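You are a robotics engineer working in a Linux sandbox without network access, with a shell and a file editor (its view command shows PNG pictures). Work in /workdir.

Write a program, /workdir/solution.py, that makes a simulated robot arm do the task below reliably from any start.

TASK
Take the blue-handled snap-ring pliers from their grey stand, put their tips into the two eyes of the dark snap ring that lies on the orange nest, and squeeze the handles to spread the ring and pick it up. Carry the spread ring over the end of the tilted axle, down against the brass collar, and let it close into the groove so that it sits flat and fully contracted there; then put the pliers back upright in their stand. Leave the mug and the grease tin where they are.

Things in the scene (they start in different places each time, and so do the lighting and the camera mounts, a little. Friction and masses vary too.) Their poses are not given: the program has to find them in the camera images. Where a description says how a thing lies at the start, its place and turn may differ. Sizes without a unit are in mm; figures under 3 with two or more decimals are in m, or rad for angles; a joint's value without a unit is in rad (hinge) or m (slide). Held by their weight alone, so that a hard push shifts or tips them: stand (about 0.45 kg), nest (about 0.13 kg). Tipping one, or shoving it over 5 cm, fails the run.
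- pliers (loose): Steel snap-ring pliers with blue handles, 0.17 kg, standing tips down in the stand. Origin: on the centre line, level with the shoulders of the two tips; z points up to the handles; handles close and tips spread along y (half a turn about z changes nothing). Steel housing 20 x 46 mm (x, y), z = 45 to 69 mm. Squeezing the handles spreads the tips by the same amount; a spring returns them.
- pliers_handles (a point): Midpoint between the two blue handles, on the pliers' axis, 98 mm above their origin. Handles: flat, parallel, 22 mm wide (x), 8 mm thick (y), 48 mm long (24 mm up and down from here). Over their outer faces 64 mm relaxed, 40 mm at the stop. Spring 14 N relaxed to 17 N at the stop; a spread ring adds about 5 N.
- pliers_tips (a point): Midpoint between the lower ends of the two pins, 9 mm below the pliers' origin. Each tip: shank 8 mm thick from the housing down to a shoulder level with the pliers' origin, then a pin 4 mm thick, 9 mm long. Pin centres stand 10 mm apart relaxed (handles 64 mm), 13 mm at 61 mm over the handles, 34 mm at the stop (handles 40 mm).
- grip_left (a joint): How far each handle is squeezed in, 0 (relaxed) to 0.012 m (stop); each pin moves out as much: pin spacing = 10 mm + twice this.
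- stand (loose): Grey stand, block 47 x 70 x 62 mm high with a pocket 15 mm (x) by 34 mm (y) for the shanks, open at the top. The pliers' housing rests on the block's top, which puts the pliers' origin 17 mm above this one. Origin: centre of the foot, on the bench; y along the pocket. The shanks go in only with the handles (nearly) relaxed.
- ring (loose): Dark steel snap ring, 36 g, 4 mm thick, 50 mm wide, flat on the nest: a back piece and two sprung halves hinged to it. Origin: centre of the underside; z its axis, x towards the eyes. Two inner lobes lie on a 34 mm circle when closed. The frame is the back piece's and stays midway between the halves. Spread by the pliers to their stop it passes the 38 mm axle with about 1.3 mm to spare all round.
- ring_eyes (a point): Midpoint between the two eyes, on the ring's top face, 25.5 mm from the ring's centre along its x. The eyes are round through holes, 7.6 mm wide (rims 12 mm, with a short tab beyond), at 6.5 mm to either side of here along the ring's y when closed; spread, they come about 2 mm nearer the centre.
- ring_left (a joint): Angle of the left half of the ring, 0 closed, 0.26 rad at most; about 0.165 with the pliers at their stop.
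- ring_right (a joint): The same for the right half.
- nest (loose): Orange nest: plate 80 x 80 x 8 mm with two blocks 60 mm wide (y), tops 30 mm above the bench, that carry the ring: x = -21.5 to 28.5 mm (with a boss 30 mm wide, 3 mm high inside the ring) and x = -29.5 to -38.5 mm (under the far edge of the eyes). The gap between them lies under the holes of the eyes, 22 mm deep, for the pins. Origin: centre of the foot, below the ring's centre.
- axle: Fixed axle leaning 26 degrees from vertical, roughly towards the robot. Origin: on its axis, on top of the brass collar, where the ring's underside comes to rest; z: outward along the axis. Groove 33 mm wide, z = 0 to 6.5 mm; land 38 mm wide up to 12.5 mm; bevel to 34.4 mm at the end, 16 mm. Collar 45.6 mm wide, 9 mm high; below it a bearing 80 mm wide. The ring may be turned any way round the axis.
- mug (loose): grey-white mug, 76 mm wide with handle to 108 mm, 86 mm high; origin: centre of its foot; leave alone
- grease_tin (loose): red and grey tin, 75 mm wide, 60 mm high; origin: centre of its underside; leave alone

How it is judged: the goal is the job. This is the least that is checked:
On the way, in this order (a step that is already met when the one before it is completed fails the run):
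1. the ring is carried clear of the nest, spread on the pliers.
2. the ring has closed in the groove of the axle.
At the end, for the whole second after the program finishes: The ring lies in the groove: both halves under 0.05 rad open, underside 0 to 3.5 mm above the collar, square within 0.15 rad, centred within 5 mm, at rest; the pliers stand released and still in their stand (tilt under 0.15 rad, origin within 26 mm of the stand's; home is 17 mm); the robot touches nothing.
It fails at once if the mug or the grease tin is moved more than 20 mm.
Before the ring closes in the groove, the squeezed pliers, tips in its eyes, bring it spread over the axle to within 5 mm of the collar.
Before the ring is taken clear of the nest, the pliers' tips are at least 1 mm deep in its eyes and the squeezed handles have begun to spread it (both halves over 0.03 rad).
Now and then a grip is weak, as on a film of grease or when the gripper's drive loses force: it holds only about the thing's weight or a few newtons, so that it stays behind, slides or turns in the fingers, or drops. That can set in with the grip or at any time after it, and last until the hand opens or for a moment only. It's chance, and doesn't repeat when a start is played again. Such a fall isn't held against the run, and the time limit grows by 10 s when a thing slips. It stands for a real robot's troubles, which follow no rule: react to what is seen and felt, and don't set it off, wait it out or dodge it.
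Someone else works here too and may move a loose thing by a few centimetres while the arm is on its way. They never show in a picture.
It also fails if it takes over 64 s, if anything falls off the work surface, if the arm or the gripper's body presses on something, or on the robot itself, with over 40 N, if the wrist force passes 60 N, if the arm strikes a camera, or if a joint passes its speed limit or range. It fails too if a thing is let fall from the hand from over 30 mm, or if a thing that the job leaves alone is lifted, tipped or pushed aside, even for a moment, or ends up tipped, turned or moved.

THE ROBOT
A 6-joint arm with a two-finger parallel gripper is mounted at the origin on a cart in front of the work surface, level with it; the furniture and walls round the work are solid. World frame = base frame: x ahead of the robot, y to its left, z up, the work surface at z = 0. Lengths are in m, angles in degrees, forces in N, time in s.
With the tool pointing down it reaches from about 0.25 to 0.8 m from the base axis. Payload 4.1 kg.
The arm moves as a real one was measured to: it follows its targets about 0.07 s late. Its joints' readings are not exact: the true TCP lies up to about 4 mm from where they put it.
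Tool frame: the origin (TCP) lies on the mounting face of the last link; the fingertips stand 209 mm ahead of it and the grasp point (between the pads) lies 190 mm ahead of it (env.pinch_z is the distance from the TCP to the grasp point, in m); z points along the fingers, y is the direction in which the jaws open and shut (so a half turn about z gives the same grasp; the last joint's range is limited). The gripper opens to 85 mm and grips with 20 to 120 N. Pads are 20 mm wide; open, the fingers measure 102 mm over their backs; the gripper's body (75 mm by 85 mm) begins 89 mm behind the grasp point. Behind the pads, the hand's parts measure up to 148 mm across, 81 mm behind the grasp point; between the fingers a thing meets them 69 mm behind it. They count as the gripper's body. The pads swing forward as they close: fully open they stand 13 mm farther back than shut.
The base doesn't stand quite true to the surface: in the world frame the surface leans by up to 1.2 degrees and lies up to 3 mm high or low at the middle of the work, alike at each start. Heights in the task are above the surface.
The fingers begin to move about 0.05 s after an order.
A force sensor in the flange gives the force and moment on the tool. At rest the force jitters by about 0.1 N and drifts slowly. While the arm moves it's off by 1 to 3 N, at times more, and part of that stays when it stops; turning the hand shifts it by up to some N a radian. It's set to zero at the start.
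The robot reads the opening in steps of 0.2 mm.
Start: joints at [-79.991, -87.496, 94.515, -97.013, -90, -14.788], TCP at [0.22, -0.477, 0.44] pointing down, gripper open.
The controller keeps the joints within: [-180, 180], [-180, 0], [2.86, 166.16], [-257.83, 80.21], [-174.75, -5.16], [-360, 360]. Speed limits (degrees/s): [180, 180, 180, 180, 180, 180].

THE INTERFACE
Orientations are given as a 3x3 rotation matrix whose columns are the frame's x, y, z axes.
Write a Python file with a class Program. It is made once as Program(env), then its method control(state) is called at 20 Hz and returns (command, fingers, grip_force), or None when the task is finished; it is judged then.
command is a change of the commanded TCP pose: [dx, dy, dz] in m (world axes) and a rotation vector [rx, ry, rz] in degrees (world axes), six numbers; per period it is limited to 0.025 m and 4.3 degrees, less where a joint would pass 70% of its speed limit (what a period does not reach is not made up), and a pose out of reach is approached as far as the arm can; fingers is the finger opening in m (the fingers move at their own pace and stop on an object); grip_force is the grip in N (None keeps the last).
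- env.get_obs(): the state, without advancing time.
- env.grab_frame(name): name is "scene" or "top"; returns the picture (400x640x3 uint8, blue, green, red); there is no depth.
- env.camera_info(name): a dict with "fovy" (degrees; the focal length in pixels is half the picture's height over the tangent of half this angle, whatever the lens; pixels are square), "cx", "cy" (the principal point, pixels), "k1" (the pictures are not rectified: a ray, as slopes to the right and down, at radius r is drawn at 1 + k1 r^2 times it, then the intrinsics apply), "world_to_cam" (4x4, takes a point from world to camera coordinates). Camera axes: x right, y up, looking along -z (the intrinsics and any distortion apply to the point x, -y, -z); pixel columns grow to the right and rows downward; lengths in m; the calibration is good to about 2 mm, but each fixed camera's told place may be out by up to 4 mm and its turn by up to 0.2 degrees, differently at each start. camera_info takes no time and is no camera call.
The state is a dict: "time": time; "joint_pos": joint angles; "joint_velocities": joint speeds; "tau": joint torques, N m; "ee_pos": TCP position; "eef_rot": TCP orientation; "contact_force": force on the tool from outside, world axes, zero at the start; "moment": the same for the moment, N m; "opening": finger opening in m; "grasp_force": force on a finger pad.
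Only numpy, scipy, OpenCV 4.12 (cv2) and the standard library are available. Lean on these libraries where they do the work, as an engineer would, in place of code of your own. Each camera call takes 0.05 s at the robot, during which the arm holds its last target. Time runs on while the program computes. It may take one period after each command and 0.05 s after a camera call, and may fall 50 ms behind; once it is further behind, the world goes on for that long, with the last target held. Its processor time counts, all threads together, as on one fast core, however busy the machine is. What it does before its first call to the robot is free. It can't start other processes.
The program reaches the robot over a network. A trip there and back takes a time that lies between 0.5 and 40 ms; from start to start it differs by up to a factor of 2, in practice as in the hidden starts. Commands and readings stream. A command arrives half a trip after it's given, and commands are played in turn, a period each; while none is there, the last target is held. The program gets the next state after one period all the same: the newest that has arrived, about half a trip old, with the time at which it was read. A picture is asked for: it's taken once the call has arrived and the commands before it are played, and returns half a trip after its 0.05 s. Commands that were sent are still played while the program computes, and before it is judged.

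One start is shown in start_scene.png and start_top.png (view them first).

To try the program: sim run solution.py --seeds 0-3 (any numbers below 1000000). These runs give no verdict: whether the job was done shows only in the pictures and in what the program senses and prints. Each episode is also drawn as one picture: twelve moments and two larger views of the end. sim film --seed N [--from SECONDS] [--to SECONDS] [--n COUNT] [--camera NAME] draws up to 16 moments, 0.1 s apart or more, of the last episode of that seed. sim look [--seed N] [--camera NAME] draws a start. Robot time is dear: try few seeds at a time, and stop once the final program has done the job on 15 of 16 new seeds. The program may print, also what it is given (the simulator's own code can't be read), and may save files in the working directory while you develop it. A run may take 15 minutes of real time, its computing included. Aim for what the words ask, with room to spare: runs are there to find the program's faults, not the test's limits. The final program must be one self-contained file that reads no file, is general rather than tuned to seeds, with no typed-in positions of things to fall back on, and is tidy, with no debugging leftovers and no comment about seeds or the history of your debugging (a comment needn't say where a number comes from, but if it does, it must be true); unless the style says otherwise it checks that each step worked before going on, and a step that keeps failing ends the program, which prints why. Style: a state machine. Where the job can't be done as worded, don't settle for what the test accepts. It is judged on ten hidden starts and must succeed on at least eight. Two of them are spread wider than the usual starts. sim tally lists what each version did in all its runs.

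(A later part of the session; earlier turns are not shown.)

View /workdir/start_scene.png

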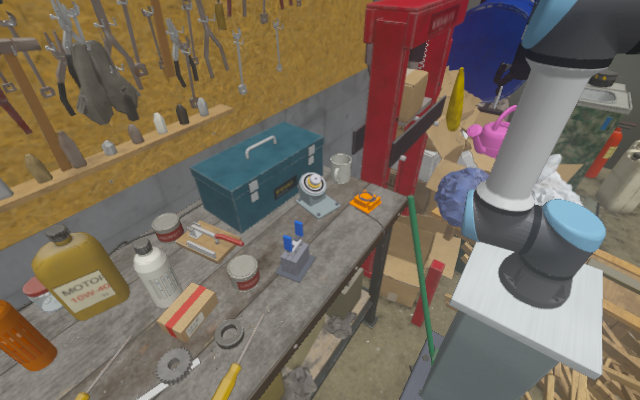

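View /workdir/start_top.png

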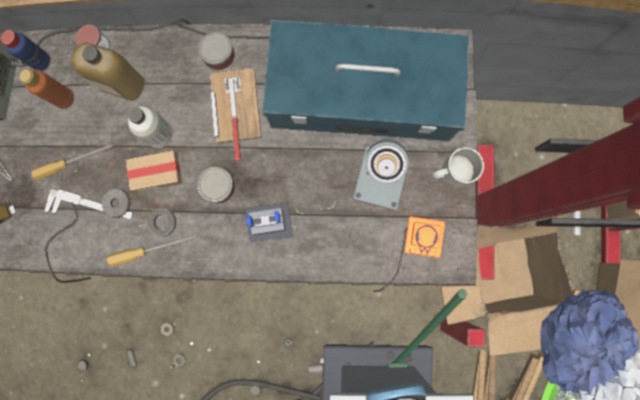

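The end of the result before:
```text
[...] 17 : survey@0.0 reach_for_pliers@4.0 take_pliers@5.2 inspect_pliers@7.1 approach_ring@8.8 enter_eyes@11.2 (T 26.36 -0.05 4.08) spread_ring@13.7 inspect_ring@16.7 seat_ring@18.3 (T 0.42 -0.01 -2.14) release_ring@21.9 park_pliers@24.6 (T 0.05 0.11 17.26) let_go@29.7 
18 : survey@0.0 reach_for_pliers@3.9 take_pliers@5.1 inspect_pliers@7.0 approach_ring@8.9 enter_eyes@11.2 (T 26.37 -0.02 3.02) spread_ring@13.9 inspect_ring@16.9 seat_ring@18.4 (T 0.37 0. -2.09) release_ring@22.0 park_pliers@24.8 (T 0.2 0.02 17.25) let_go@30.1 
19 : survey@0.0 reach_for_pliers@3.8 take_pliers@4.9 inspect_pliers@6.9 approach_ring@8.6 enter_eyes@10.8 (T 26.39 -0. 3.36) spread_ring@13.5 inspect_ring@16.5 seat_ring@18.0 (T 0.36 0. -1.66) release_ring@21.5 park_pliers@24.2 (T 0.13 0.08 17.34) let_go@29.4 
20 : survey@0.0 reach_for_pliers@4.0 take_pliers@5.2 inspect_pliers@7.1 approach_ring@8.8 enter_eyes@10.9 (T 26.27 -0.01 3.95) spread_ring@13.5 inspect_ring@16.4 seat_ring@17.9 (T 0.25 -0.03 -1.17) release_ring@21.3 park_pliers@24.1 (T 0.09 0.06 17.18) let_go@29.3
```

```bash
cd /workdir; python3 show.py 14 f 21.5 26.8 | awk 'NR%2==0 || NR>70'; python3 ends.py $(seq 11 20); python3 - <<'E'
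import pickle,numpy as np
np.set_printoptions(precision=1,suppress=True,linewidth=200)
for sd in [1,2]+list(range(5,21)):
    L=pickle.load(open(f'data/r{sd}.pkl','rb'));S=[l[1] for l in L['log'] if l[0]=='release_ring'];r=np.array([(s['opening']*1e3,s['grasp_force']) for s in S[3:24]])
    print(sd,np.interp(np.arange(44,59,1.5),r[:,0],r[:,1]-np.interp(r[:,0]+1.1,(40,64),(17,14))),'axial',np.array([(s['contact_force']-S[-1]['contact_force'])@-s['eef_rot'][:,2] for s in S[:40:3]]))
E
```

View /workdir/pics/z.png

```text
seat_ring 21.59 [520.42 112.89 343.03] [ 0.5  0.3 -1.9] [-0.19  1.01 -0.03] 36.0 36.7 37.7
seat_ring 21.69 [520.79 112.97 342.23] [ 0.1  0.2 -1.2] [-0.19  1.04 -0.05] 36.0 36.7 37.7
seat_ring 21.79 [521.13 113.04 341.54] [-3.8 -0.2  3.4] [-0.25  1.76  0.  ] 36.0 36.7 38.6
seat_ring 21.89 [521.11 113.03 341.4 ] [-2.8 -0.5  2.3] [-0.24  1.56 -0.01] 36.0 36.7 38.4
seat_ring 21.99 [521.06 113.03 341.51] [-2.4 -0.4  2. ] [-0.24  1.55 -0.02] 36.0 36.7 38.3
release_r 22.09 [521.06 113.05 341.51] [-2.9 -0.3  2.7] [-0.22  1.58 -0.  ] 38.4 36.7 38.4
release_r 22.19 [521.19 113.07 341.38] [-1.6 -0.2  2.9] [-0.15  1.05 -0.01] 40.8 38.4 21.2
release_r 22.29 [521.32 113.07 341.2 ] [-2.8 -0.5  4.1] [-0.25  1.19 -0.05] 43.2 40.9 22.8
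release_r 22.39 [521.46 113.09 340.95] [-2.5 -0.1  4.3] [-0.18  1.09 -0.03] 45.6 43.3 20.5
release_r 22.49 [521.61 113.13 340.65] [-2.1 -0.3  4.1] [-0.16  1.06 -0.02] 48.0 45.6 18.8
release_r 22.59 [521.78 113.16 340.31] [-2.2 -0.3  3.9] [-0.13  1.02 -0.  ] 50.3 48.0 17.5
release_r 22.69 [521.94 113.2  339.94] [-1.7 -0.6  4.4] [-0.09  1.02  0.01] 52.7 50.3 16.9
release_r 22.79 [522.13 113.23 339.54] [-2.1  0.   4.6] [-0.07  1.02  0.02] 55.1 52.7 16.3
release_r 22.89 [522.33 113.26 339.09] [-1.6 -0.   3.8] [-0.1   0.85  0.  ] 57.5 55.2 13.9
release_r 22.99 [522.54 113.29 338.61] [-1.7  0.   3.6] [-0.13  0.92 -0.01] 59.9 57.6 14.1
release_r 23.09 [522.73 113.33 338.09] [-1.8 -0.3  3.1] [-0.16  1.07 -0.02] 59.9 59.9 14.8
release_r 23.19 [522.76 113.33 338.04] [-2.3 -0.4  3.9] [-0.18  1.24 -0.01] 59.9 59.9 14.8
release_r 23.29 [522.75 113.33 338.07] [-2.2 -0.4  3.1] [-0.18  1.14 -0.02] 57.5 59.9 14.7
release_r 23.39 [522.56 113.25 338.49] [-2.2 -0.9  3.1] [-0.35  1.23 -0.09] 55.1 57.9 16.1
release_r 23.49 [522.36 113.2  339.01] [-2.2 -1.1  3.3] [-0.49  1.15 -0.15] 52.7 55.4 16.4
release_r 23.59 [522.16 113.19 339.48] [-1.9 -0.8  2.9] [-0.37  1.08 -0.12] 50.3 53.2 18.7
release_r 23.69 [521.98 113.14 339.9 ] [-1.4 -0.7  2.8] [-0.38  0.99 -0.13] 48.0 50.9 20.2
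release_r 23.79 [521.81 113.12 340.27] [-1.3 -0.6  2.6] [-0.34  0.95 -0.11] 45.6 48.3 21.0
release_r 23.89 [521.65 113.09 340.62] [-1.4 -0.9  3.4] [-0.31  0.93 -0.1 ] 43.2 46.0 21.6
release_r 23.99 [521.5  113.07 340.93] [-1.3 -0.5  2.5] [-0.28  0.9  -0.08] 40.8 43.6 22.2
release_r 24.09 [521.37 113.04 341.24] [-1.  -0.4  1.9] [-0.26  0.86 -0.08] 38.4 41.3 22.5
release_r 24.19 [521.25 113.02 341.49] [-0.7 -0.1  2. ] [-0.29  0.75 -0.11] 36.0 38.9 22.6
release_r 24.29 [521.13 113.02 341.69] [-1.3 -0.1  2.1] [-0.23  0.96 -0.06] 36.0 36.7 37.9
release_r 24.39 [521.11 113.02 341.72] [-1.3 -0.3  2.2] [-0.21  0.9  -0.05] 36.0 36.7 38.1
release_r 24.49 [521.12 113.03 341.69] [-1.9 -0.2  2.7] [-0.21  1.   -0.05] 36.0 36.7 38.2
release_r 24.59 [521.28 113.1  341.38] [-5.  -0.9  6.1] [-0.26  1.6  -0.01] 36.0 36.7 38.9
release_r 24.69 [521.29 113.11 341.  ] [-4.7 -0.8  6. ] [-0.23  1.43 -0.02] 36.0 36.7 38.8
release_r 24.79 [521.07 113.05 341.31] [-2.2  0.   4.4] [-0.17  1.1  -0.02] 36.0 36.7 38.4
release_r 24.89 [521.05 113.06 341.34] [-2.4 -0.3  4.1] [-0.18  1.07 -0.02] 37.2 36.7 38.4
release_r 24.99 [521.1  113.08 341.25] [-2.5 -0.2  4.5] [-0.17  1.09 -0.02] 39.6 37.3 32.5
release_r 25.04 [521.16 113.09 341.08] [-1.9 -0.3  3.8] [-0.18  1.01 -0.03] 40.8 38.4 21.1
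release_r 25.09 [521.21 113.08 340.93] [-4.1 -0.6  5. ] [-0.37  1.43 -0.07] 42.0 39.6 23.4
release_r 25.14 [521.27 113.11 340.84] [-4.  -0.7  5.9] [-0.2   1.35 -0.02] 43.2 40.9 21.2
release_r 25.19 [521.33 113.12 340.75] [-4.4 -0.3  5.9] [-0.25  1.35 -0.02] 44.4 42.0 20.7
release_r 25.24 [521.41 113.13 340.64] [-4.5 -0.6  6.4] [-0.18  1.26 -0.02] 45.6 43.3 21.3
release_r 25.29 [521.49 113.13 340.51] [-3.9 -1.   6.2] [-0.28  1.13 -0.07] 46.8 44.3 19.7
release_r 25.34 [521.57 113.15 340.37] [-3.6 -0.5  6.7] [-0.16  1.08 -0.01] 48.0 45.6 20.2
release_r 25.39 [521.65 113.17 340.22] [-4.  -0.5  6.3] [-0.16  1.08 -0.  ] 49.1 46.9 18.6
release_r 25.44 [521.74 113.18 340.06] [-3.6 -0.7  6.6] [-0.18  1.05 -0.02] 50.3 48.0 19.4
release_r 25.49 [521.82 113.2  339.88] [-3.6 -0.5  6.2] [-0.17  0.95 -0.01] 51.5 49.2 18.1
release_r 25.54 [521.91 113.21 339.71] [-3.7 -0.6  7. ] [-0.21  0.98 -0.02] 52.7 50.3 18.6
release_r 25.59 [522.   113.23 339.51] [-3.7 -0.7  6.6] [-0.14  0.96 -0.01] 53.9 51.6 17.4
release_r 25.64 [522.1  113.25 339.32] [-4.1 -0.2  7.1] [-0.13  0.95  0.  ] 55.1 52.7 17.6
release_r 25.69 [522.2  113.26 339.1 ] [-3.2 -0.6  6.5] [-0.14  0.83 -0.02] 56.3 53.9 15.1
release_r 25.74 [522.3  113.28 338.86] [-3.3 -0.8  6.5] [-0.13  0.83 -0.01] 57.5 55.2 15.1
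release_r 25.79 [522.4  113.31 338.62] [-3.  -0.2  6.3] [-0.12  0.84 -0.01] 58.7 56.3 15.2
release_r 25.84 [522.51 113.32 338.36] [-3.9 -0.   6.4] [-0.16  0.92 -0.02] 59.9 57.6 14.5
release_r 25.89 [522.6  113.33 338.06] [-3.9 -0.8  5.4] [-0.22  1.17 -0.03] 59.9 58.6 15.5
release_r 25.94 [522.7  113.35 337.82] [-2.9 -0.2  5.4] [-0.15  0.99 -0.02] 59.9 59.9 15.0
release_r 25.99 [522.73 113.37 337.77] [-3.7 -0.1  5.8] [-0.12  1.12  0.  ] 59.9 59.9 15.5
release_r 26.04 [522.73 113.38 337.77] [-3.2  0.   5.5] [-0.14  1.13 -0.  ] 59.9 59.9 15.6
release_r 26.09 [522.73 113.38 337.77] [-3.4 -0.2  5.4] [-0.14  1.13 -0.  ] 59.9 59.9 15.6
release_r 26.14 [522.67 113.35 337.85] [-1.3  0.1  3.2] [-0.12  0.8  -0.02] 59.9 59.9 15.3
release_r 26.19 [522.41 113.25 338.24] [ 0.8  0.4 -0.7] [-0.15  0.8  -0.04] 59.9 59.9 14.3
release_r 26.24 [521.95 113.2  338.8 ] [ 1.   1.  -1.5] [-0.16  0.91 -0.03] 59.9 59.9 14.4
release_r 26.29 [521.63 113.17 339.42] [ 1.  -0.  -0.9] [-0.16  0.89 -0.03] 59.9 59.9 14.4
release_r 26.34 [521.77 113.24 339.11] [ 1.1  0.2 -1.4] [-0.16  0.89 -0.03] 59.9 59.9 14.4
release_r 26.39 [521.87 113.26 338.74] [ 0.9  0.3 -1.6] [-0.16  0.91 -0.03] 59.9 59.9 14.4
release_r 26.44 [521.91 113.25 338.63] [ 0.8 -0.  -1.5] [-0.15  0.9  -0.03] 59.9 59.9 14.4
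release_r 26.49 [521.92 113.24 338.62] [ 0.6  0.2 -1.5] [-0.16  0.89 -0.02] 59.9 59.9 14.4
release_r 26.54 [521.83 113.18 338.69] [ 0.9  0.2 -1.8] [-0.16  0.89 -0.03] 59.9 59.9 14.4
release_r 26.59 [521.14 113.02 339.47] [ 2.4  0.9 -1.5] [-0.17  0.65 -0.07] 59.9 59.9 14.5
release_r 26.64 [519.3  112.66 341.65] [ 5.5  2.  -3.1] [ 0.07 -0.19 -0.02] 59.9 59.9 14.3
release_r 26.69 [516.22 112.07 345.46] [ 4.9  1.5 -3.2] [ 0.08 -0.16 -0.01] 59.9 59.9 14.2
release_r 26.74 [512.01 111.25 350.41] [-0.  -0.1 -2.7] [-0.19  0.94 -0.04] 59.9 59.9 14.4
release_r 26.79 [507.1  110.32 356.26] [ 0.7 -0.3 -1.7] [-0.17  0.9  -0.03] 59.9 59.9 14.4
1 [ 3.5  2.9  2.7  2.3  1.9  1.6  0.8 -1.  -1.3 -1.1] axial [6.3 4.7 6.5 6.7 7.1 6.9 6.2 5.5 6.7 0.5 0.5 0.5 0.4 0.2]
2 [ 3.1  2.6  2.4  2.2  1.9  1.6  0.6 -0.7 -1.3 -1.1] axial [ 4.9  4.3  5.3  5.5  5.3  6.8  5.7  5.4  5.3  0.3 -0.3 -0.1  0.2  0.1]
5 [ 3.   2.4  2.1  1.9  1.7  1.5  0.6 -0.9 -1.2 -1.3] axial [ 5.5  4.1  5.2  4.8  5.2  5.9  5.1  4.3  5.3  0.1 -0.4  0.2 -0.6 -0.2]
6 [ 3.   2.5  2.   1.8  1.6  1.4  0.7 -0.7 -0.5 -0.8] axial [4.8 4.5 6.3 7.1 6.7 7.1 6.3 5.6 6.4 0.7 0.2 0.1 0.1 0.1]
7 [ 3.1  2.9  2.7  2.5  2.3  2.1  1.2 -0.5 -0.7 -0.9] axial [ 3.9  3.   3.3  4.   3.8  4.1  3.1  3.   3.8  0.  -0.3 -0.5  0.1 -0.4]
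8 [ 3.3  2.6  2.3  1.8  1.6  1.4  0.7 -1.  -1.3 -1.4] axial [ 5.2  4.4  6.4  6.   6.1  6.5  5.8  5.6  6.7  0.6  0.3  0.3 -0.1  0.1]
9 [ 3.1  2.9  2.6  2.4  2.2  2.   1.4 -0.1 -0.8 -0.9] axial [ 4.   3.3  4.   4.4  4.1  4.8  4.   4.1  5.   0.3  0.6  0.  -0.4  0.1]
10 [ 4.2  3.   3.5  2.4  2.1  1.6  0.9 -0.2  0.5 -0.7] axial [4.8 5.  8.  7.7 8.  8.1 8.  7.3 7.7 0.6 0.3 0.4 0.5 0.6]
11 [ 3.   2.8  2.6  2.4  2.2  2.   1.1 -0.3 -0.8 -1.1] axial [4.6 3.5 4.7 4.5 5.1 5.1 4.1 3.8 4.5 0.5 0.8 0.6 0.8 0.1]
12 [ 2.9  2.7  2.4  2.2  2.   1.8  0.9 -0.7 -0.9 -1. ] axial [ 5.1  3.7  4.7  4.2  5.   5.2  4.7  3.9  4.8  1.1  0.8 -0.2  0.2  0.4]
13 [ 2.9  2.6  2.4  2.2  2.   1.8  1.  -0.6 -1.1 -1.3] axial [ 4.4  3.7  5.2  5.5  5.4  5.8  5.2  5.3  5.6  0.  -0.1  0.3 -0.7 -0.4]
14 [ 2.9  2.6  1.8  1.5  1.4  1.2  0.5 -1.  -0.6 -0.6] axial [6.  5.5 7.  6.9 6.8 7.3 6.6 5.8 6.2 6.  6.1 5.4 5.5 5.1]
15 [ 3.3  3.   2.1  1.9  1.7  1.5  0.8 -0.6 -0.2 -1. ] axial [ 5.1  5.2  6.8  7.3  6.9  7.2  7.2  6.   6.6  0.5  0.6 -0.5 -0.2  0.1]
16 [ 3.1  2.7  2.4  2.2  1.9  1.7  0.4 -1.  -1.  -1. ] axial [ 5.8  5.6  6.3  6.   6.   6.3  5.6  5.4  6.4  0.5 -0.1 -0.8  0.  -0.4]
17 [ 3.   2.4  2.2  2.   1.8  1.6  1.  -0.4 -0.1 -0.5] axial [ 4.   4.2  6.2  6.5  6.6  6.8  6.3  6.   6.2  0.6  0.3 -0.3 -0.1 -0.1]
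18 [ 3.   2.6  2.3  2.1  1.9  1.7  1.2 -0.2 -1.1 -1. ] axial [ 4.3  3.9  5.1  5.2  5.6  5.6  5.1  4.5  4.9  0.2  0.7  0.8  0.4 -0.5]
19 [ 2.9  2.6  2.4  2.2  1.9  1.7  1.  -0.4 -1.1 -1.2] axial [ 4.   4.   4.6  5.1  5.   4.9  5.1  4.4  5.2  0.5  0.6  0.5  0.4 -0.2]
20 [ 3.3  3.   2.7  2.4  2.1  1.9  1.2 -0.5 -1.  -1. ] axial [ 4.8  3.9  5.   5.2  5.5  5.9  5.6  4.5  5.6  0.1  0.1  0.7 -0.1  0.1]
```

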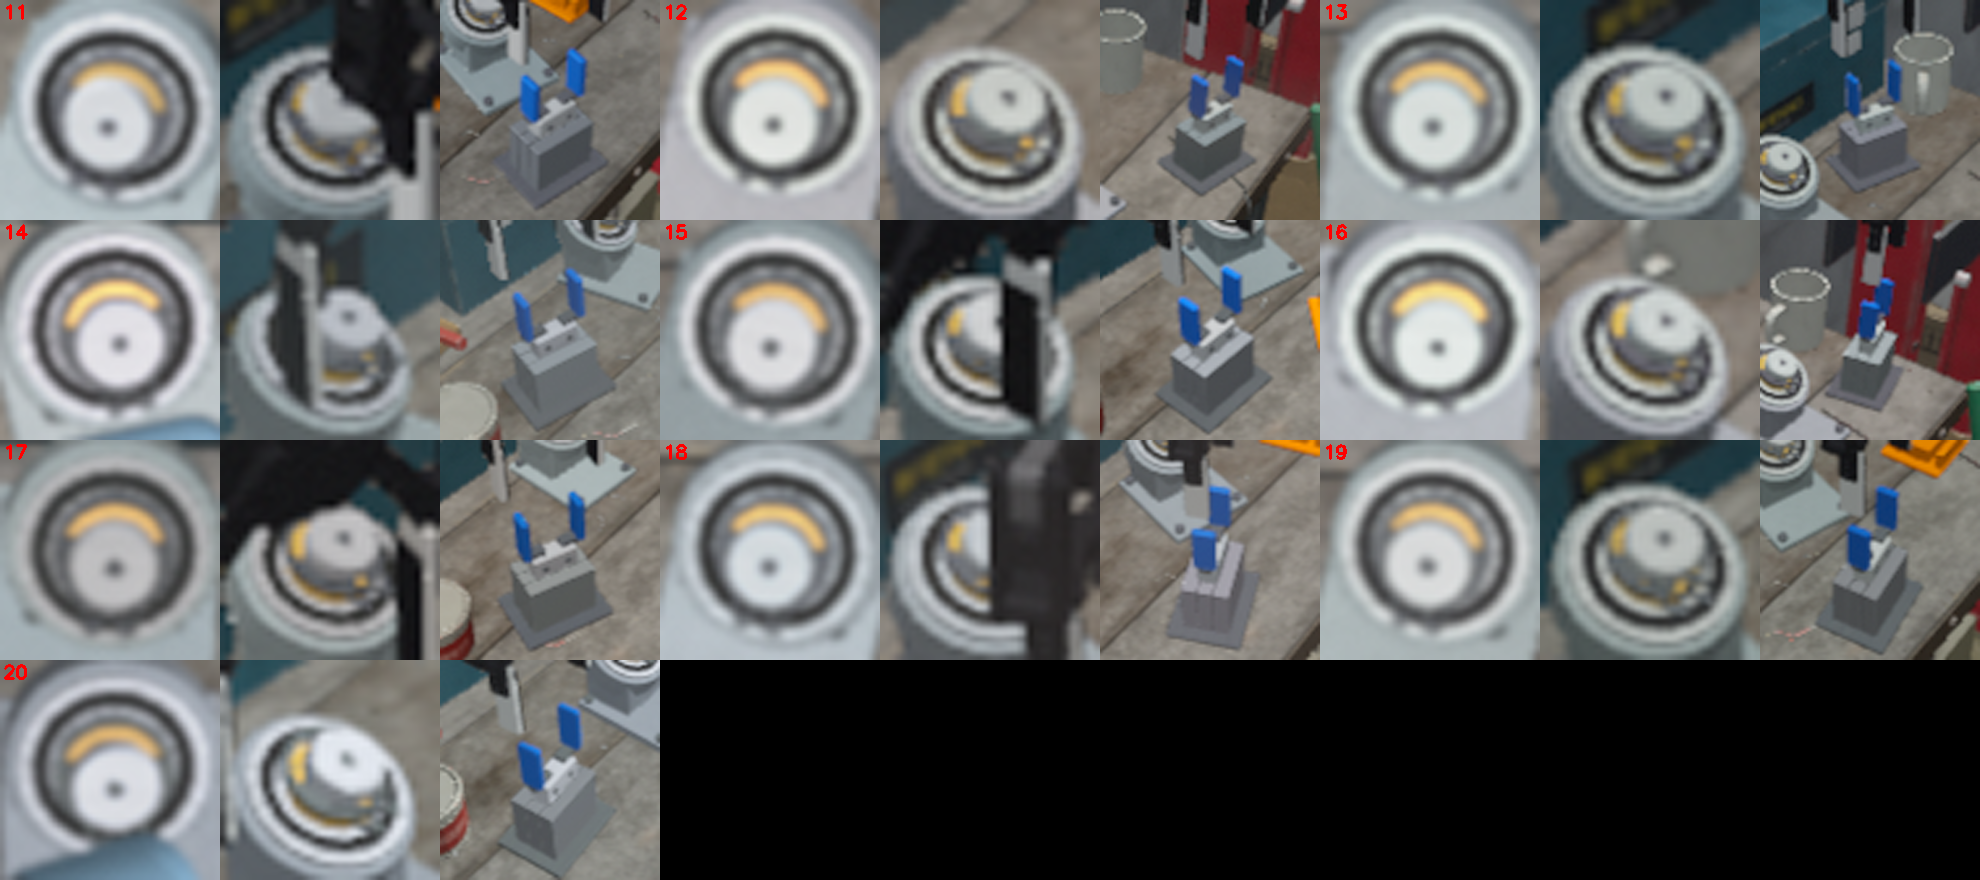

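```bash
cd /workdir; python3 - <<'E'
import pickle,numpy as np
np.set_printoptions(precision=0,suppress=True,linewidth=200)
for sd in [1,2]+list(range(5,21)):
    L=pickle.load(open(f'data/r{sd}.pkl','rb'));q=np.array([l[1]['joint_pos'] for l in L['log']]);print(sd,q.min(0),q.max(0),[l.split()[2] for l in L['txt'] if ' search ' in l][1::2])
from ed import *
edit('np.median(force - spring) > 1.2','np.median(force - spring) > 0.8',
'''        record = yield from arm.squeeze(HOLD, rate=25)
        if not self.ring_resists(record, 50, 53):''','''        arm.target = arm.target @ shift(z=-0.6)  # unload the ring, so that it closes freely
        record = yield from arm.squeeze(HOLD, rate=25)
        if not self.ring_resists(record, 49, 52.5):''',
'''        yield from arm.advance(PIN_LENGTH + 3, 20 * world.axle()[:3, 2], limit=8, give=2)
''','''        yield from self.carry(world.held_pliers() @ shift(z=PIN_LENGTH + 5), speed=0.04)
''','AXLE_LENGTH + 9, -9','AXLE_LENGTH + 12, -9','touched and height < 2.5','touched and height < 1.5',
'''        yield from self.carry(self.viewpoint() @ shift(-25) @ turn(Y, 19 * DEG))
''','''        """Above the middle of the work and leaning far over, the pliers show well from the top."""
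        yield from self.carry(BENCH @ shift(z=TRAVEL_HEIGHT + 10) @ FACING_ROBOT @ turn(Y, 45 * DEG))
''',
'the pliers show in both cameras','the held ring shows in both cameras',
'''        return self.nest() @ self.belief["ring"]
''','''        return (self.nest() if self.ring_on_nest else self.belief["bench"]) @ self.belief["ring"]

    def fallen_pliers(self):
        return self.belief["bench"] @ self.belief["fallen"] @ LYING_FLAT
''',
'''        self.pictures, self.first_pictures = {}, {}
''','''        self.pictures, self.first_pictures = {}, {}
        self.first_pliers = self.first_stand = None
        self.ring_on_nest = True
''',
'''        self.belief.reset("ring", shift(z=NEST_HEIGHT), doubt((0.5, 0.5, 0), (0, 0, 2)))
''','''        if self.ring_on_nest:
            self.place_ring(play=0.7)

    def place_ring(self, play):
        self.ring_on_nest = True
        self.belief.reset("ring", shift(z=NEST_HEIGHT), doubt((play, play, 0), (0, 0, 3 * play)))
''',
'''        self.belief.reset("parked", shift(z=PARKED_HEIGHT), doubt((2, 3, 0.1), (0, 0, 4)))
''','''        self.place_pliers()

    def place_pliers(self):
        self.belief.reset("parked", shift(z=PARKED_HEIGHT), doubt((2, 3, 0.1), (0, 0, 4)))
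''',
'''        facing, reach = FACING_ROBOT, (180, 360)
''','',
'30, facing, reach,','30, *WHOLE_BENCH,','40, facing, reach,','40, *WHOLE_BENCH,','60, facing, reach,','60, *WHOLE_BENCH,',
'FACING_ROBOT = turn(Z, np.pi)\n','''FACING_ROBOT = turn(Z, np.pi)
WHOLE_BENCH = (FACING_ROBOT, (180, 360))  # middle and half sizes of the area within reach
LYING_FLAT = shift(z=10.5) @ turn(Y, -np.pi / 2) @ shift(z=-98)  # pliers, from the bench below the handles
''',
'RING_BACK_POINTS =','''FALLEN_PLIERS_PROBES = probes(([(x, y) for x in (-18, -6, 6, 18) for y in (-28, 28)], 18, 1))
FALLEN_RING_PROBES = probes((circle(23, 16)[1:], 2, 1), ([(32, -6.5), (32, 6.5), (3, -20), (3, 20)], 2, 0.3),
                            (circle(12, 6), 2, -0.6), (circle(31, 8)[1:], 2, -0.7))
RING_BACK_POINTS =''',
'''        maps = {view: blurred(feature(self.pictures[view]), 0.8) for view in views}
''','''        maps = {view: blurred(feature(self.pictures[view]), 0.8) for view in views}
''',
'''RING_BACK_POINTS)[None]).mean() > 12
''','''RING_BACK_POINTS)[None]).mean() > 12

    def locate_ring(self):
        """Find the ring anew, on the nest or flat on the bench."""
        self.follow_nest()
        back = apply(self.nest() @ shift(z=NEST_HEIGHT), RING_BACK_POINTS)
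        shades = self.sample("top", grey(self.pictures["top"]), back + MM * np.c_[circle(2, 8), [0] * 8][:, None])
        boss = self.sample("top", grey(self.pictures["top"]), apply(self.nest(), NEST_HEIGHT * MM * Z)[None, None])
        if shades.mean(-1).min() < boss.item() - 25:
            self.place_ring(play=2)
            self.learn(self.sight("top", self.nest_bodies()))
            return
        backdrop = self.backdrop("top")
        found = self.find("ring", ["top"], lambda picture: grey(backdrop - picture).clip(0, 20),
                          FALLEN_RING_PROBES, 8, *WHOLE_BENCH, [0], twist=180, step=3)
        self.ring_on_nest = False
        self.belief.reset("ring", found, doubt((5, 5, 0.3), (0, 0, 10)))
        self.learn(self.sight("top", [Body(ring_shape(0), self.lying_ring, 2, [Z])], on_backdrop=True))

    def pliers_are_parked(self):
        around = [shift(x, y) for x in (-3, 0, 3) for y in range(-8, 9, 2)]
        points = np.array([apply(self.stand() @ T, PLIERS_PROBES[:, :3]) for T in around])
        return self.sample("scene", blue(self.pictures["scene"]), points).mean(-1).max() > 22

    def locate_fallen_pliers(self):
        views = ("top", "scene")
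        found = self.find("fallen pliers", ["top"], blue, FALLEN_PLIERS_PROBES, 25, *WHOLE_BENCH, range(0, 180, 20))
        change = self.change("top")

        def housing_shows(T):
            return self.sample("top", change, apply(self.belief["bench"] @ T @ LYING_FLAT, STEEL_POINTS)[None]).sum()
        found = max((found @ side for side in BOTH_SIDES), key=housing_shows)
        self.belief.reset("fallen", found, doubt((5, 5, 1), (0, 0, 10)))
        body = Body(pliers_shape(RELAXED), self.fallen_pliers, 70, [X])
        if not all(self.learn(self.sight(view, [body], on_backdrop=True), gate=6) for view in views):
            raise Failure("the fallen pliers do not lie flat on the bench")
''',
'yaws, twist=45):','yaws, twist=45, step=6):','around, reach, 6, yaws)','around, reach, step, yaws)',
'if self.world.follow_nest() > self.MOVED:','if self.world.ring_on_nest and self.world.follow_nest() > self.MOVED:',
'''until the shoulders rest on the ring; a stop any higher is a miss."""
        world, arm = self.world, self.arm
''','''as far as they go into the eyes; a stop any higher is a miss."""
        world, arm = self.world, self.arm
''',
'''shoulders < 2.5:
                world.feel_height(world.held_pliers, world.lying_ring, RING_THICKNESS)''','''shoulders < self.bare_pin() + 2:
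                world.feel_height(world.held_pliers, world.lying_ring, RING_THICKNESS + self.bare_pin())''',
'''        world.belief.reset("hang", shift(z=-RING_THICKNESS - 0.2), doubt((0.5, 0.4, 0.7), (0.5, 2, 0.5)))
''','''        world.belief.reset("hang", shift(z=-RING_THICKNESS - self.bare_pin() - 0.2),
                           doubt((0.5, 0.4, 0.7), (0.5, 2, 0.5)))
''',
'''    def over_pocket(''','''    def bare_pin(self):
        """How much of a fully entered pin stays above the lying ring."""
        return 0 if self.world.ring_on_nest else PIN_LENGTH - RING_THICKNESS

    def over_pocket(''',
'''            raise Failure("the ring has come off the pliers")''','''            return self.search_bench''',
'''        yield from arm.move(shift(z=85) @ arm.target)
        world.belief.reset("parked", shift(z=PARKED_HEIGHT), doubt((2, 3, 0.1), (0, 0, 4)))
        if not self.ring_fitted:
            yield from arm.move(self.around_handles(above=80))
            return self.reach_for_pliers
        world.photograph("scene")
        if world.follow_parked_pliers() > 15:
            raise Failure("the pliers do not stand in their stand")
        return None
''','''        world.place_pliers()
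        yield from arm.move(arm.target @ shift(z=-70), self.around_handles(above=80))
        world.photograph("scene")
        if not world.pliers_are_parked():
            return self.search_bench
        return None if self.ring_fitted else self.reach_for_pliers
''',
'''        self.world.belief.reset("ring", shift(z=NEST_HEIGHT), doubt((2, 2, 0), (0, 0, 4)))
''','''        self.world.place_ring(play=2)
''','''        yield from self.arm.move(shift(z=15) @ self.arm.target, speed=0.03)
        self.world.place_ring(play=2)
''','''        yield from self.arm.move(shift(z=15) @ self.arm.target, speed=0.03)
        self.world.belief.loosen("ring", doubt((2, 2, 0), (0, 0, 5)))
''','''limit=2.5, give=2)
        return self.leave_ring''','''limit=2.5, give=2)
        world.place_ring(play=1)
        return self.leave_ring''',
'state = self.find_dropped_pliers','state = self.search_bench',
'''        self.world.survey()
        goal =''','''        self.world.survey()
        yield
        return self.approach_pliers

    def approach_pliers(self):
        goal =''')
between('    def find_dropped_pliers',None,'''    def search_bench(self):
        """Something has fallen: stand back and see where ring and pliers are."""
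        world, arm = self.world, self.arm
        if not self.holding:
            arm.fingers = OPEN
        yield from arm.wait()
        yield from arm.move(shift(z=60) @ arm.target, self.OUT_OF_SIGHT)
        world.photograph("top", "scene")
        if not self.ring_fitted:
            world.locate_ring()
            self.tries = 0
        if self.holding:
            return self.approach_ring
        world.follow_empty_stand()
        if not world.pliers_are_parked():
            return self.pick_up_pliers
        world.place_pliers()
        return None if self.ring_fitted else self.approach_pliers

    def pick_up_pliers(self):
        """Take the fallen pliers with the hand at 45 degrees, so that it can also hold them upright."""
        world, arm = self.world, self.arm
        world.locate_fallen_pliers()
        # At the stand the hand will lean towards the robot, or away from it if there is no room.
        side = SAME if norm(world.stand()[:2, 3]) > 0.56 else turn(Z, np.pi)
        pads = world.fallen_pliers() @ shift(12.5, 0, 103) @ turn(Y, 45 * DEG) @ side
        hand = apply(pads, np.r_[hand_shape(OPEN).points, fingers_shape(OPEN).points])
        for shape, T in ((STAND, world.stand()), (NEST, world.nest()), (MOUNT, world.mount())):
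            points = apply(inv(T), hand)
            if ((points > shape.points.min(0) - 5 * MM) & (points < shape.points.max(0) + 5 * MM)).all(1).any():
                raise Failure("there is no room for the hand round the fallen pliers")
        if not 0.25 < norm((pads @ shift(z=290))[:2, 3]) < 0.8:
            raise Failure("the fallen pliers lie out of reach")

        def upright_above(T):
            y = T[:3, 1]
            return world.tcp_for_pads(pose((*T[:2, 3], 0.26), Z * np.arctan2(-y[0], y[1])), OPEN)
        yield from arm.move(upright_above(pads), *(world.tcp_for_pads(shift(z=z) @ pads, OPEN) for z in (130, 30)))
        if (yield from arm.advance(30, -30 * Z, limit=6)):
            raise Failure("something is in the way of the fingers")
        yield from arm.squeeze(HOLD, rate=35)
        if not arm.grips() or arm.opening > RELAXED:
            return self.search_bench
        world.belief.reset("grip", inv(pads) @ world.fallen_pliers() @ side, doubt((2, 0.3, 2), (0.2, 2, 0.2)))
        self.holding = True
        yield from arm.move(shift(z=120) @ arm.target, upright_above(pads),
                            upright_above(self.over_pocket(60) @ inv(world.belief["grip"])))
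        return self.park_pliers
''')
edit('''    MAX_VISITS = 6
''','''    MAX_VISITS = 8
    OUT_OF_SIGHT = pose((0.3, -0.17, 0.47), X * np.pi)  # a TCP pose that leaves both views of the bench free
''')
E
cat > x_fault.py <<'E'
# injected faults, one per start (development only)
_F=dict(zip(KEYS,FAULTS)); _T={}
def _hook(s,st,r):
    key='%.5f'%s.world.env.camera_info('top')['world_to_cam'][0][3]; kind,tag,after,n,w=_F[key]; b=s.world.belief
    if kind=='moved':
        for t,name,M in(('approach_pliers','stand',shift(25,-30)@turn(Z,.2)),('inspect_pliers','nest',shift(-30,25)@turn(Z,-.2)),('release_ring','stand',shift(-35,-20)@turn(Z,-.15))):
            if _S['tag']==t and t not in _T: _T[t]=1; b.nominal[name]=b.nominal[name]@M; _say('  = INJECT',name,'-')
        return r
    if _S['tag']==tag: _T.setdefault('i',len(_L['log']))
    k=len(_L['log'])-_T.get('i',1e9)-after
    if k==0:_say('  = INJECT',kind,'-')
    if 0<=k<n: return r[0],w*1e-3,r[2]
    return r
E
cat > mk.py <<'E'
import pickle,sys
F=eval(sys.argv[1]);K=['%.5f'%pickle.load(open(f'data/r{s}.pkl','rb'))['info']['top']['world_to_cam'][0][3] for s in F]
open('x_f.py','w').write(f'KEYS={K}\nFAULTS={list(F.values())}\n'+open('x_fault.py').read())
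E
python3 mk.py "{1:('moved',0,0,0,0),6:('moved',0,0,0,0),2:('slip','inspect_pliers',22,4,63.8),5:('stay','take_pliers',16,14,66),14:('drop','approach_ring',14,6,70)}"; python3 go.py 1,2,5,6,14 x_f.py; for i in 1 2 5 6 14; do python3 show.py $i b|head -1; done
```

```text
1 [ -80. -135.   89. -147.  -92.  -41.] [ 16. -74. 150. -97. -61.  26.] ['82.9', '106.6', '234.0', '87.6', '104.9', '-11.5', '88.3']
2 [ -80. -116.   89. -164. -117.  -23.] [ 26. -74. 127. -95. -90.  44.] ['78.8', '90.6', '277.6', '95.5', '105.3', '-10.9', '95.7']
5 [ -80. -125.   85. -170. -104.  -21.] [ 19. -71. 139. -90. -90.  30.] ['90.4', '84.6', '246.2', '86.8', '103.9', '-13.0', '85.7']
6 [ -80. -127.   84. -172. -101.  -46.] [ 22. -71. 135. -89. -85.  42.] ['80.6', '84.1', '233.2', '83.4', '90.3', '-16.7', '82.9']
7 [ -80. -114.   72. -165. -113.  -58.] [ 24. -62. 134. -96. -87.  48.] ['88.9', '81.5', '248.9', '80.4', '99.1', '-11.3', '80.6']
8 [ -80. -126.   84. -168.  -94.  -22.] [ 20. -70. 144. -90. -85.  25.] ['81.6', '92.4', '261.5', '75.4', '106.9', '-14.8', '76.3']
9 [ -80. -128.   76. -170.  -93.  -28.] [ 24. -65. 136. -88. -78.  25.] ['80.6', '74.2', '256.2', '94.1', '103.2', '-17.6', '94.5']
10 [ -80. -112.   94. -170. -106.  -52.] [ 19. -79. 130. -97. -87.  27.] ['88.3', '99.3', '237.3', '69.9', '102.8', '-7.3', '80.5']
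11 [ -80. -125.   89. -163. -119.  -20.] [ 26. -75. 128. -90. -90.  33.] ['96.6', '107.0', '260.9', '97.0', '106.4', '-15.2', '97.5']
12 [ -80. -114.   90. -166. -112.  -20.] [ 20. -75. 136. -96. -90.  23.] ['85.7', '86.1', '268.8', '74.9', '103.8', '-9.6', '75.8']
13 [ -80. -115.   80. -169. -110.  -17.] [ 27. -68. 129. -95. -90.  30.] ['71.1', '90.4', '258.8', '88.3', '110.5', '-9.2', '87.6']
14 [ -80. -124.   73. -169.  -93.  -19.] [ 17. -64. 136. -91. -75.  33.] ['89.5', '99.1', '274.7', '86.2', '105.7', '-11.0', '86.2']
15 [ -80. -125.   84. -168. -112.  -46.] [ 17. -71. 130. -90. -90.  23.] ['86.1', '64.5', '246.1', '97.3', '98.6', '-16.4', '97.2']
16 [ -80. -122.   90. -162.  -91.  -41.] [  7. -75. 149. -97. -83.  -3.] ['67.7', '79.4', '264.0', '83.1', '98.1', '-11.9', '84.6']
17 [ -80. -124.   84. -173.  -99.  -49.] [ 17. -71. 134. -91. -85.  39.] ['84.8', '92.1', '225.7', '91.4', '94.4', '-11.3', '91.8']
18 [ -80. -125.   90. -165. -116.  -34.] [ 22. -75. 127. -90. -90.  28.] ['87.7', '91.9', '243.5', '93.6', '95.3', '-15.9', '91.7']
19 [ -80. -124.   95. -165. -117.  -28.] [ 24. -80. 126. -90. -90.  30.] ['82.4', '89.7', '238.8', '89.2', '103.8', '-15.8', '90.3']
20 [ -80. -126.   81. -168.  -96.  -27.] [ 22. -68. 144. -89. -88.  16.] ['97.0', '107.6', '244.9', '97.6', '107.9', '-12.3', '97.3']
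seed 1: ran (34.75 s, 2.27 s of it while the program computed)
  peaks (forces smoothed over 0.04 s; joint_speed as a share of its limit): {'wrist_N': 6.14, 'joint_speed': 0.51}
    Done: the ring is in the groove and the pliers are back in their stand
seed 2: ran (31.85 s, 1.88 s of it while the program computed)
  peaks (forces smoothed over 0.04 s; joint_speed as a share of its limit): {'wrist_N': 9.39, 'joint_speed': 0.53}
    Done: the ring is in the groove and the pliers are back in their stand
seed 5: ran (36.83 s, 2.0 s of it while the program computed)
  peaks (forces smoothed over 0.04 s; joint_speed as a share of its limit): {'wrist_N': 8.58, 'joint_speed': 0.54}
    Done: the ring is in the groove and the pliers are back in their stand
seed 6: ran (35.28 s, 2.15 s of it while the program computed)
  peaks (forces smoothed over 0.04 s; joint_speed as a share of its limit): {'wrist_N': 7.79, 'joint_speed': 0.52}
    Done: the ring is in the groove and the pliers are back in their stand
seed 14: ran (13.52 s, 1.06 s of it while the program computed)
  peaks (forces smoothed over 0.04 s; joint_speed as a share of its limit): {'wrist_N': 3.85, 'joint_speed': 0.55}
    Stopped in pick_up_pliers: there is no room for the hand round the fallen pliers
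seed 1 drawn, picture: /workdir/pics/film_45_1.png
seed 2 drawn, picture: /workdir/pics/film_45_2.png
seed 5 drawn, picture: /workdir/pics/film_45_5.png
seed 6 drawn, picture: /workdir/pics/film_45_6.png
seed 14 drawn, picture: /workdir/pics/film_45_14.png
5 run
1 : survey@0.0 approach_pliers@0.7 <<INJECT stand>> reach_for_pliers@3.2 <<follow 47.86500673572981>> reach_for_pliers@3.6 take_pliers@4.7 inspect_pliers@6.7 <<INJECT nest>> approach_ring@8.3 <<follow 49.02929057505487>> approach_ring@10.6 enter_eyes@11.7 (T 26.45 0.13 3.48) spread_ring@14.4 inspect_ring@17.5 seat_ring@19.0 (T 0.33 -0.03 -2.42) release_ring@22.5 <<INJECT stand>> park_pliers@25.4 <<follow 47.682574193642054>> park_pliers@26.7 (T 0.17 0.02 17.09) let_go@31.5 
2 : survey@0.0 approach_pliers@0.6 reach_for_pliers@3.5 take_pliers@4.6 inspect_pliers@6.6 <<INJECT slip>> approach_ring@8.1 enter_eyes@10.3 (T 26.32 0.07 3.72) spread_ring@13.0 inspect_ring@15.8 seat_ring@17.2 (T 0.29 0.01 -1.57) release_ring@20.6 park_pliers@23.5 (T 0.08 0.12 17.27) let_go@28.6 
5 : survey@0.0 approach_pliers@0.7 reach_for_pliers@4.0 take_pliers@5.2 <<INJECT stay>> let_go@6.1 reach_for_pliers@7.9 take_pliers@9.2 inspect_pliers@11.1 approach_ring@12.7 enter_eyes@15.1 (T 26.34 0.04 3.34) spread_ring@17.8 inspect_ring@20.7 seat_ring@22.1 (T 0.29 -0.01 -2.) release_ring@25.7 park_pliers@28.5 (T 0.03 0.09 17.31) let_go@33.6 
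6 : survey@0.0 approach_pliers@0.6 <<INJECT stand>> reach_for_pliers@4.0 <<follow 48.805710557139946>> reach_for_pliers@4.5 take_pliers@5.7 inspect_pliers@7.7 <<INJECT nest>> approach_ring@9.3 <<follow 49.055329014387766>> approach_ring@11.5 enter_eyes@12.5 (T 26.61 -0.04 4.12) spread_ring@15.1 inspect_ring@18.1 seat_ring@19.5 (T 0.33 -0.01 -2.47) release_ring@23.1 <<INJECT stand>> park_pliers@25.9 <<follow 47.937946576863034>> park_pliers@27.2 (T -0.06 0.12 17.23) let_go@32.1 
14 : survey@0.0 approach_pliers@0.6 reach_for_pliers@4.0 take_pliers@5.2 inspect_pliers@7.1 approach_ring@8.7 <<INJECT drop>> search_bench@9.9 pick_up_pliers@11.8
```

```bash
cd /workdir; python3 show.py 2 f 7.6 8.1; python3 show.py 14 t | tail -22
```

View /workdir/pics/film_45_14.png

```text
inspect_p 7.61 [381.4  151.68 357.29] [-0.1  0.6  0.6] [ 0.07  1.37 -0.01] 59.9 60.1 14.3
inspect_p 7.66 [373.44 155.5  353.8 ] [ 0.4  0.8 -0.9] [0.08 1.44 0.  ] 59.9 60.1 14.3
inspect_p 7.71 [366.71 158.73 350.85] [-1.4  0.8 -2. ] [0.07 1.49 0.01] 59.9 60.1 14.3
inspect_p 7.76 [361.33 161.31 348.49] [-2.5  1.2 -2. ] [0.08 1.54 0.  ] 59.9 60.1 14.3
inspect_p 7.81 [357.41 163.19 346.76] [-2.1  0.7 -1.2] [0.07 1.58 0.  ] 59.9 60.1 14.3
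inspect_p 7.86 [355.02 164.33 345.7 ] [-2.1  0.7 -1.1] [0.08 1.6  0.01] 59.9 60.1 14.3
inspect_p 7.91 [354.06 164.82 345.35] [-1.2  0.8 -1.1] [ 0.06  1.54 -0.01] 59.9 63.5 5.4
inspect_p 7.96 [353.81 164.92 345.26] [-0.5  0.6 -1. ] [ 0.03  1.53 -0.04] 59.9 63.7 2.8
inspect_p 8.01 [353.78 164.92 345.28] [-0.4  0.8 -0.9] [ 0.03  1.53 -0.03] 59.9 63.9 2.7
inspect_p 8.06 [353.79 164.91 345.3 ] [-0.5  0.6 -0.9] [ 0.03  1.52 -0.03] 59.9 63.9 2.7
  8.7    fit#13 top [-1.43  0.   -1.35  0.92 -0.05] sd [0.05 0.21 0.06 0.07 0.15] mis [5.46] 0.02s -> [ 0.1  -0.09  0.08 -0.02  0.02] 
  8.7    fit#14 scn [ 0.46  0.8   0.46  0.31 -0.11] sd [0.19 0.17 0.21 0.16 0.12] mis [4.57] 0.02s -> [-0.15 -0.4  -0.19 -0.04  0.1 ] 
  8.7   = watch_pliers 0 0.22s
  8.7 STATE approach_ring grip[ -2.11  -0.03 -96.75   0.01  -0.09  -0.  ]
  9.8   = INJECT drop -
  9.9 STATE search_bench grip[ -2.11  -0.03 -96.75   0.01  -0.09  -0.  ]
 11.8    search 102.5 [ -21.14 -226.55   -0.  ] 157 0.00s
 11.8    search 105.0 [ -23.14 -224.55   -0.  ] 160 0.00s
 11.8    fit#15 scn [-0.25 -0.02  0.1  -0.02  0.03  0.07] sd [0.22 0.17 0.49 0.26 0.19 1.24] mis [12.98] 0.02s -> [ 0.17  0.02 -0.08 -0.03 -0.02 -0.06] 
 11.8   = follow 0 0.04s
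 11.8    fit#16 top [ 0.22 -0.09  0.01 -0.28  0.04  0.08] sd [0.13 0.14 0.19 0.14 0.17 0.45] mis [9.01] 0.02s -> [-0.1   0.04 -0.    0.01 -0.   -0.  ] 
 11.8    search -16.1 [ 27.03 156.41   0.  ] 164 0.01s
 11.8    search -9.4 [ 29.03 156.41   0.  ] 164 0.00s
 11.8    fit#17 scn [ 0.03 -0.18  0.06] sd [0.11 0.09 0.23] mis [2.84] 0.00s -> [-0.02  0.11 -0.04] 
 11.8   = follow 0 0.02s
 11.8 STATE pick_up_pliers grip[ -2.1   -0.03 -96.75   0.01  -0.09  -0.  ]
 11.8    search 45.6 [-30. -84.   0.] -80 0.02s
 11.8    search 48.9 [-30. -80.   0.] -86 0.00s
 11.8    fit#18 top [1.28 1.45 0.26] sd [0.06 0.06 0.07] mis [6.06] 0.02s -> [-0. -0.  0.] 
 11.8    fit#19 scn [ 0.09  0.12 -0.12] sd [0.07 0.06 0.11] mis [4.78] 0.00s -> [-0.04 -0.02  0.06] 
 11.8 PRINT Stopped in pick_up_pliers: there is no room for the hand round the fallen pliers
 11.8 END bench [550.   160.     3.13  -0.9    0.29  -0.  ] joints [ 0.12  0.04  0.02  0.02  0.06 -0.  ] mount [113.03 -19.21   0.09]
```

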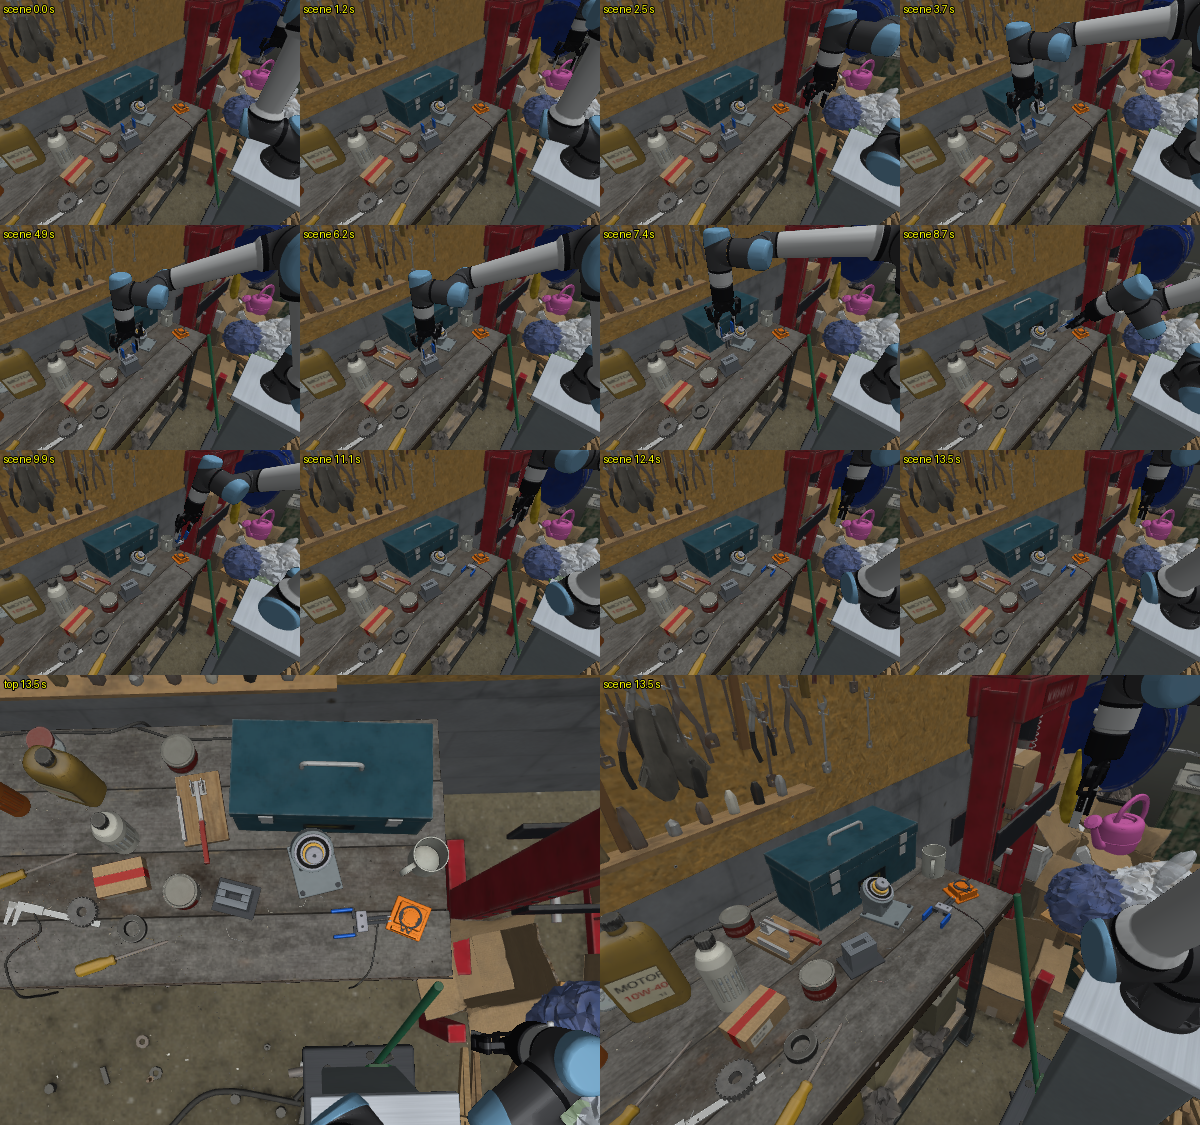

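```bash
cd /workdir; python3 - <<'E'
from ed import *
edit('''            points = apply(inv(T), hand)
            if ((points > shape.points.min(0) - 5 * MM) & (points < shape.points.max(0) + 5 * MM)).all(1).any():
''','''            if shape.meets(apply(inv(T), hand)):
''','''        self.paint_count = len(numbers)
''','''        self.paint_count = len(numbers)
        self.bounds = [(part.points.min(0), part.points.max(0)) for part in parts]

    def meets(self, points, margin=3 * MM):
        """Whether any of the points lies in the box round one of the parts."""
        return any(((points > low - margin) & (points < high + margin)).all(1).any() for low, high in self.bounds)
''')
edit('''    if 0<=k<n:''','''    if kind=='grip':
        if k==0: b.nominal['grip']=shift(z=7)@turn(Y,w*DEG)@b.nominal['grip']
    elif 0<=k<n:''',f='x_fault.py')
E
python3 mk.py "{2:('slip','inspect_pliers',16,3,64.4),7:('grip','spread_ring',45,0,14),8:('ringdrop','spread_ring',50,7,60),14:('drop','approach_ring',14,6,70),12:('slip','park_pliers',8,2,64.6)}"; python3 go.py 2,7,8,12,14 x_f.py; for i in 2 7 8 12 14; do python3 show.py $i b|head -1; done
```

```text
seed 2: ran (11.55 s, 0.79 s of it while the program computed)
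  peaks (forces smoothed over 0.04 s; joint_speed as a share of its limit): {'wrist_N': 2.82, 'joint_speed': 0.53}
    Stopped in pick_up_pliers: cannot see the fallen pliers
seed 7: stopped at 20.26 s: the force at the wrist passed 60 N (20.26 s, 2.28 s of it while the program computed)
  peaks (forces smoothed over 0.04 s; joint_speed as a share of its limit): {'wrist_N': 60.74, 'joint_speed': 0.52}
seed 8: stopped at 64.00 s: out of time (64.0 s, 4.21 s of it while the program computed)
  peaks (forces smoothed over 0.04 s; joint_speed as a share of its limit): {'wrist_N': 59.91, 'joint_speed': 0.55}
seed 12: ran (37.5 s, 1.97 s of it while the program computed)
  peaks (forces smoothed over 0.04 s; joint_speed as a share of its limit): {'wrist_N': 6.22, 'joint_speed': 0.64}
    Stopped in pick_up_pliers: there is no room for the hand round the fallen pliers
seed 14: ran (58.98 s, 2.7 s of it while the program computed)
  peaks (forces smoothed over 0.04 s; joint_speed as a share of its limit): {'wrist_N': 6.45, 'joint_speed': 0.55}
    Done: the ring is in the groove and the pliers are back in their stand
seed 2 drawn, picture: /workdir/pics/film_50_2.png
seed 7 drawn, picture: /workdir/pics/film_50_7.png
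seed 8 drawn, picture: /workdir/pics/film_50_8.png
seed 12 drawn, picture: /workdir/pics/film_50_12.png
seed 14 drawn, picture: /workdir/pics/film_50_14.png
5 run
2 : survey@0.0 approach_pliers@0.7 reach_for_pliers@3.5 take_pliers@4.7 inspect_pliers@6.6 <<INJECT slip>> search_bench@7.6 pick_up_pliers@9.9 
7 : survey@0.0 approach_pliers@0.6 reach_for_pliers@3.8 take_pliers@4.9 inspect_pliers@6.8 approach_ring@8.7 enter_eyes@11.0 (T 26.3 0.07 3.48) spread_ring@13.7 <<INJECT grip>>
8 : survey@0.0 approach_pliers@0.6 reach_for_pliers@4.0 take_pliers@5.1 inspect_pliers@7.1 approach_ring@8.6 enter_eyes@10.9 (T 26.33 0.01 3.37) spread_ring@13.6 <<INJECT ringdrop>> inspect_ring@16.6 GATEDfit#17 <<watch_pliers 17.808367662750996>> return_ring@16.6 (T -4.12 322.72 46.02) leave_ring@21.5 park_pliers@24.6 <<search_grip [ 4.97 0. -91.87 0. -3. 0. ]>> <<watch_pliers 17.48802170393795>> park_pliers@26.6 (T -0.01 0.08 17.29) let_go@31.4 reach_for_pliers@33.2 take_pliers@34.4 inspect_pliers@36.4 approach_ring@37.9 enter_eyes@40.2 (T 26.23 0.01 13.09) (T 28.23 -0.01 12.73) (T 24.26 -0.02 12.97) (T 27.27 1.72 12.94) approach_ring@45.8 enter_eyes@46.4 (T 25.25 -1.7 12.95) (T 25.27 1.72 12.96) (T 27.24 -1.74 12.68) (T 30.25 -0.02 3.61) spread_ring@52.8 inspect_ring@55.8 seat_ring@57.2
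12 : survey@0.0 approach_pliers@0.6 reach_for_pliers@3.2 take_pliers@4.3 inspect_pliers@6.3 approach_ring@7.9 enter_eyes@10.0 (T 26.36 0.02 3.83) spread_ring@12.7 inspect_ring@15.6 seat_ring@17.1 (T 0.28 -0.03 -2.34) release_ring@20.7 park_pliers@23.6 <<INJECT slip>> search_bench@24.1 pick_up_pliers@26.3 search_bench@32.4 pick_up_pliers@35.9 
14 : survey@0.0 approach_pliers@0.6 reach_for_pliers@4.0 take_pliers@5.2 inspect_pliers@7.1 approach_ring@8.7 <<INJECT drop>> search_bench@9.9 pick_up_pliers@11.8 park_pliers@22.0 (T -0.06 0.08 15.81) let_go@27.4 reach_for_pliers@30.0 take_pliers@31.2 inspect_pliers@33.1 approach_ring@34.7 enter_eyes@37.0 (T 26.31 0.03 4.29) spread_ring@39.5 inspect_ring@42.5 seat_ring@44.1 (T 0.34 -0.05 -1.9) release_ring@47.6 park_pliers@50.5 (T 0.08 0.13 16.71) let_go@55.7
```

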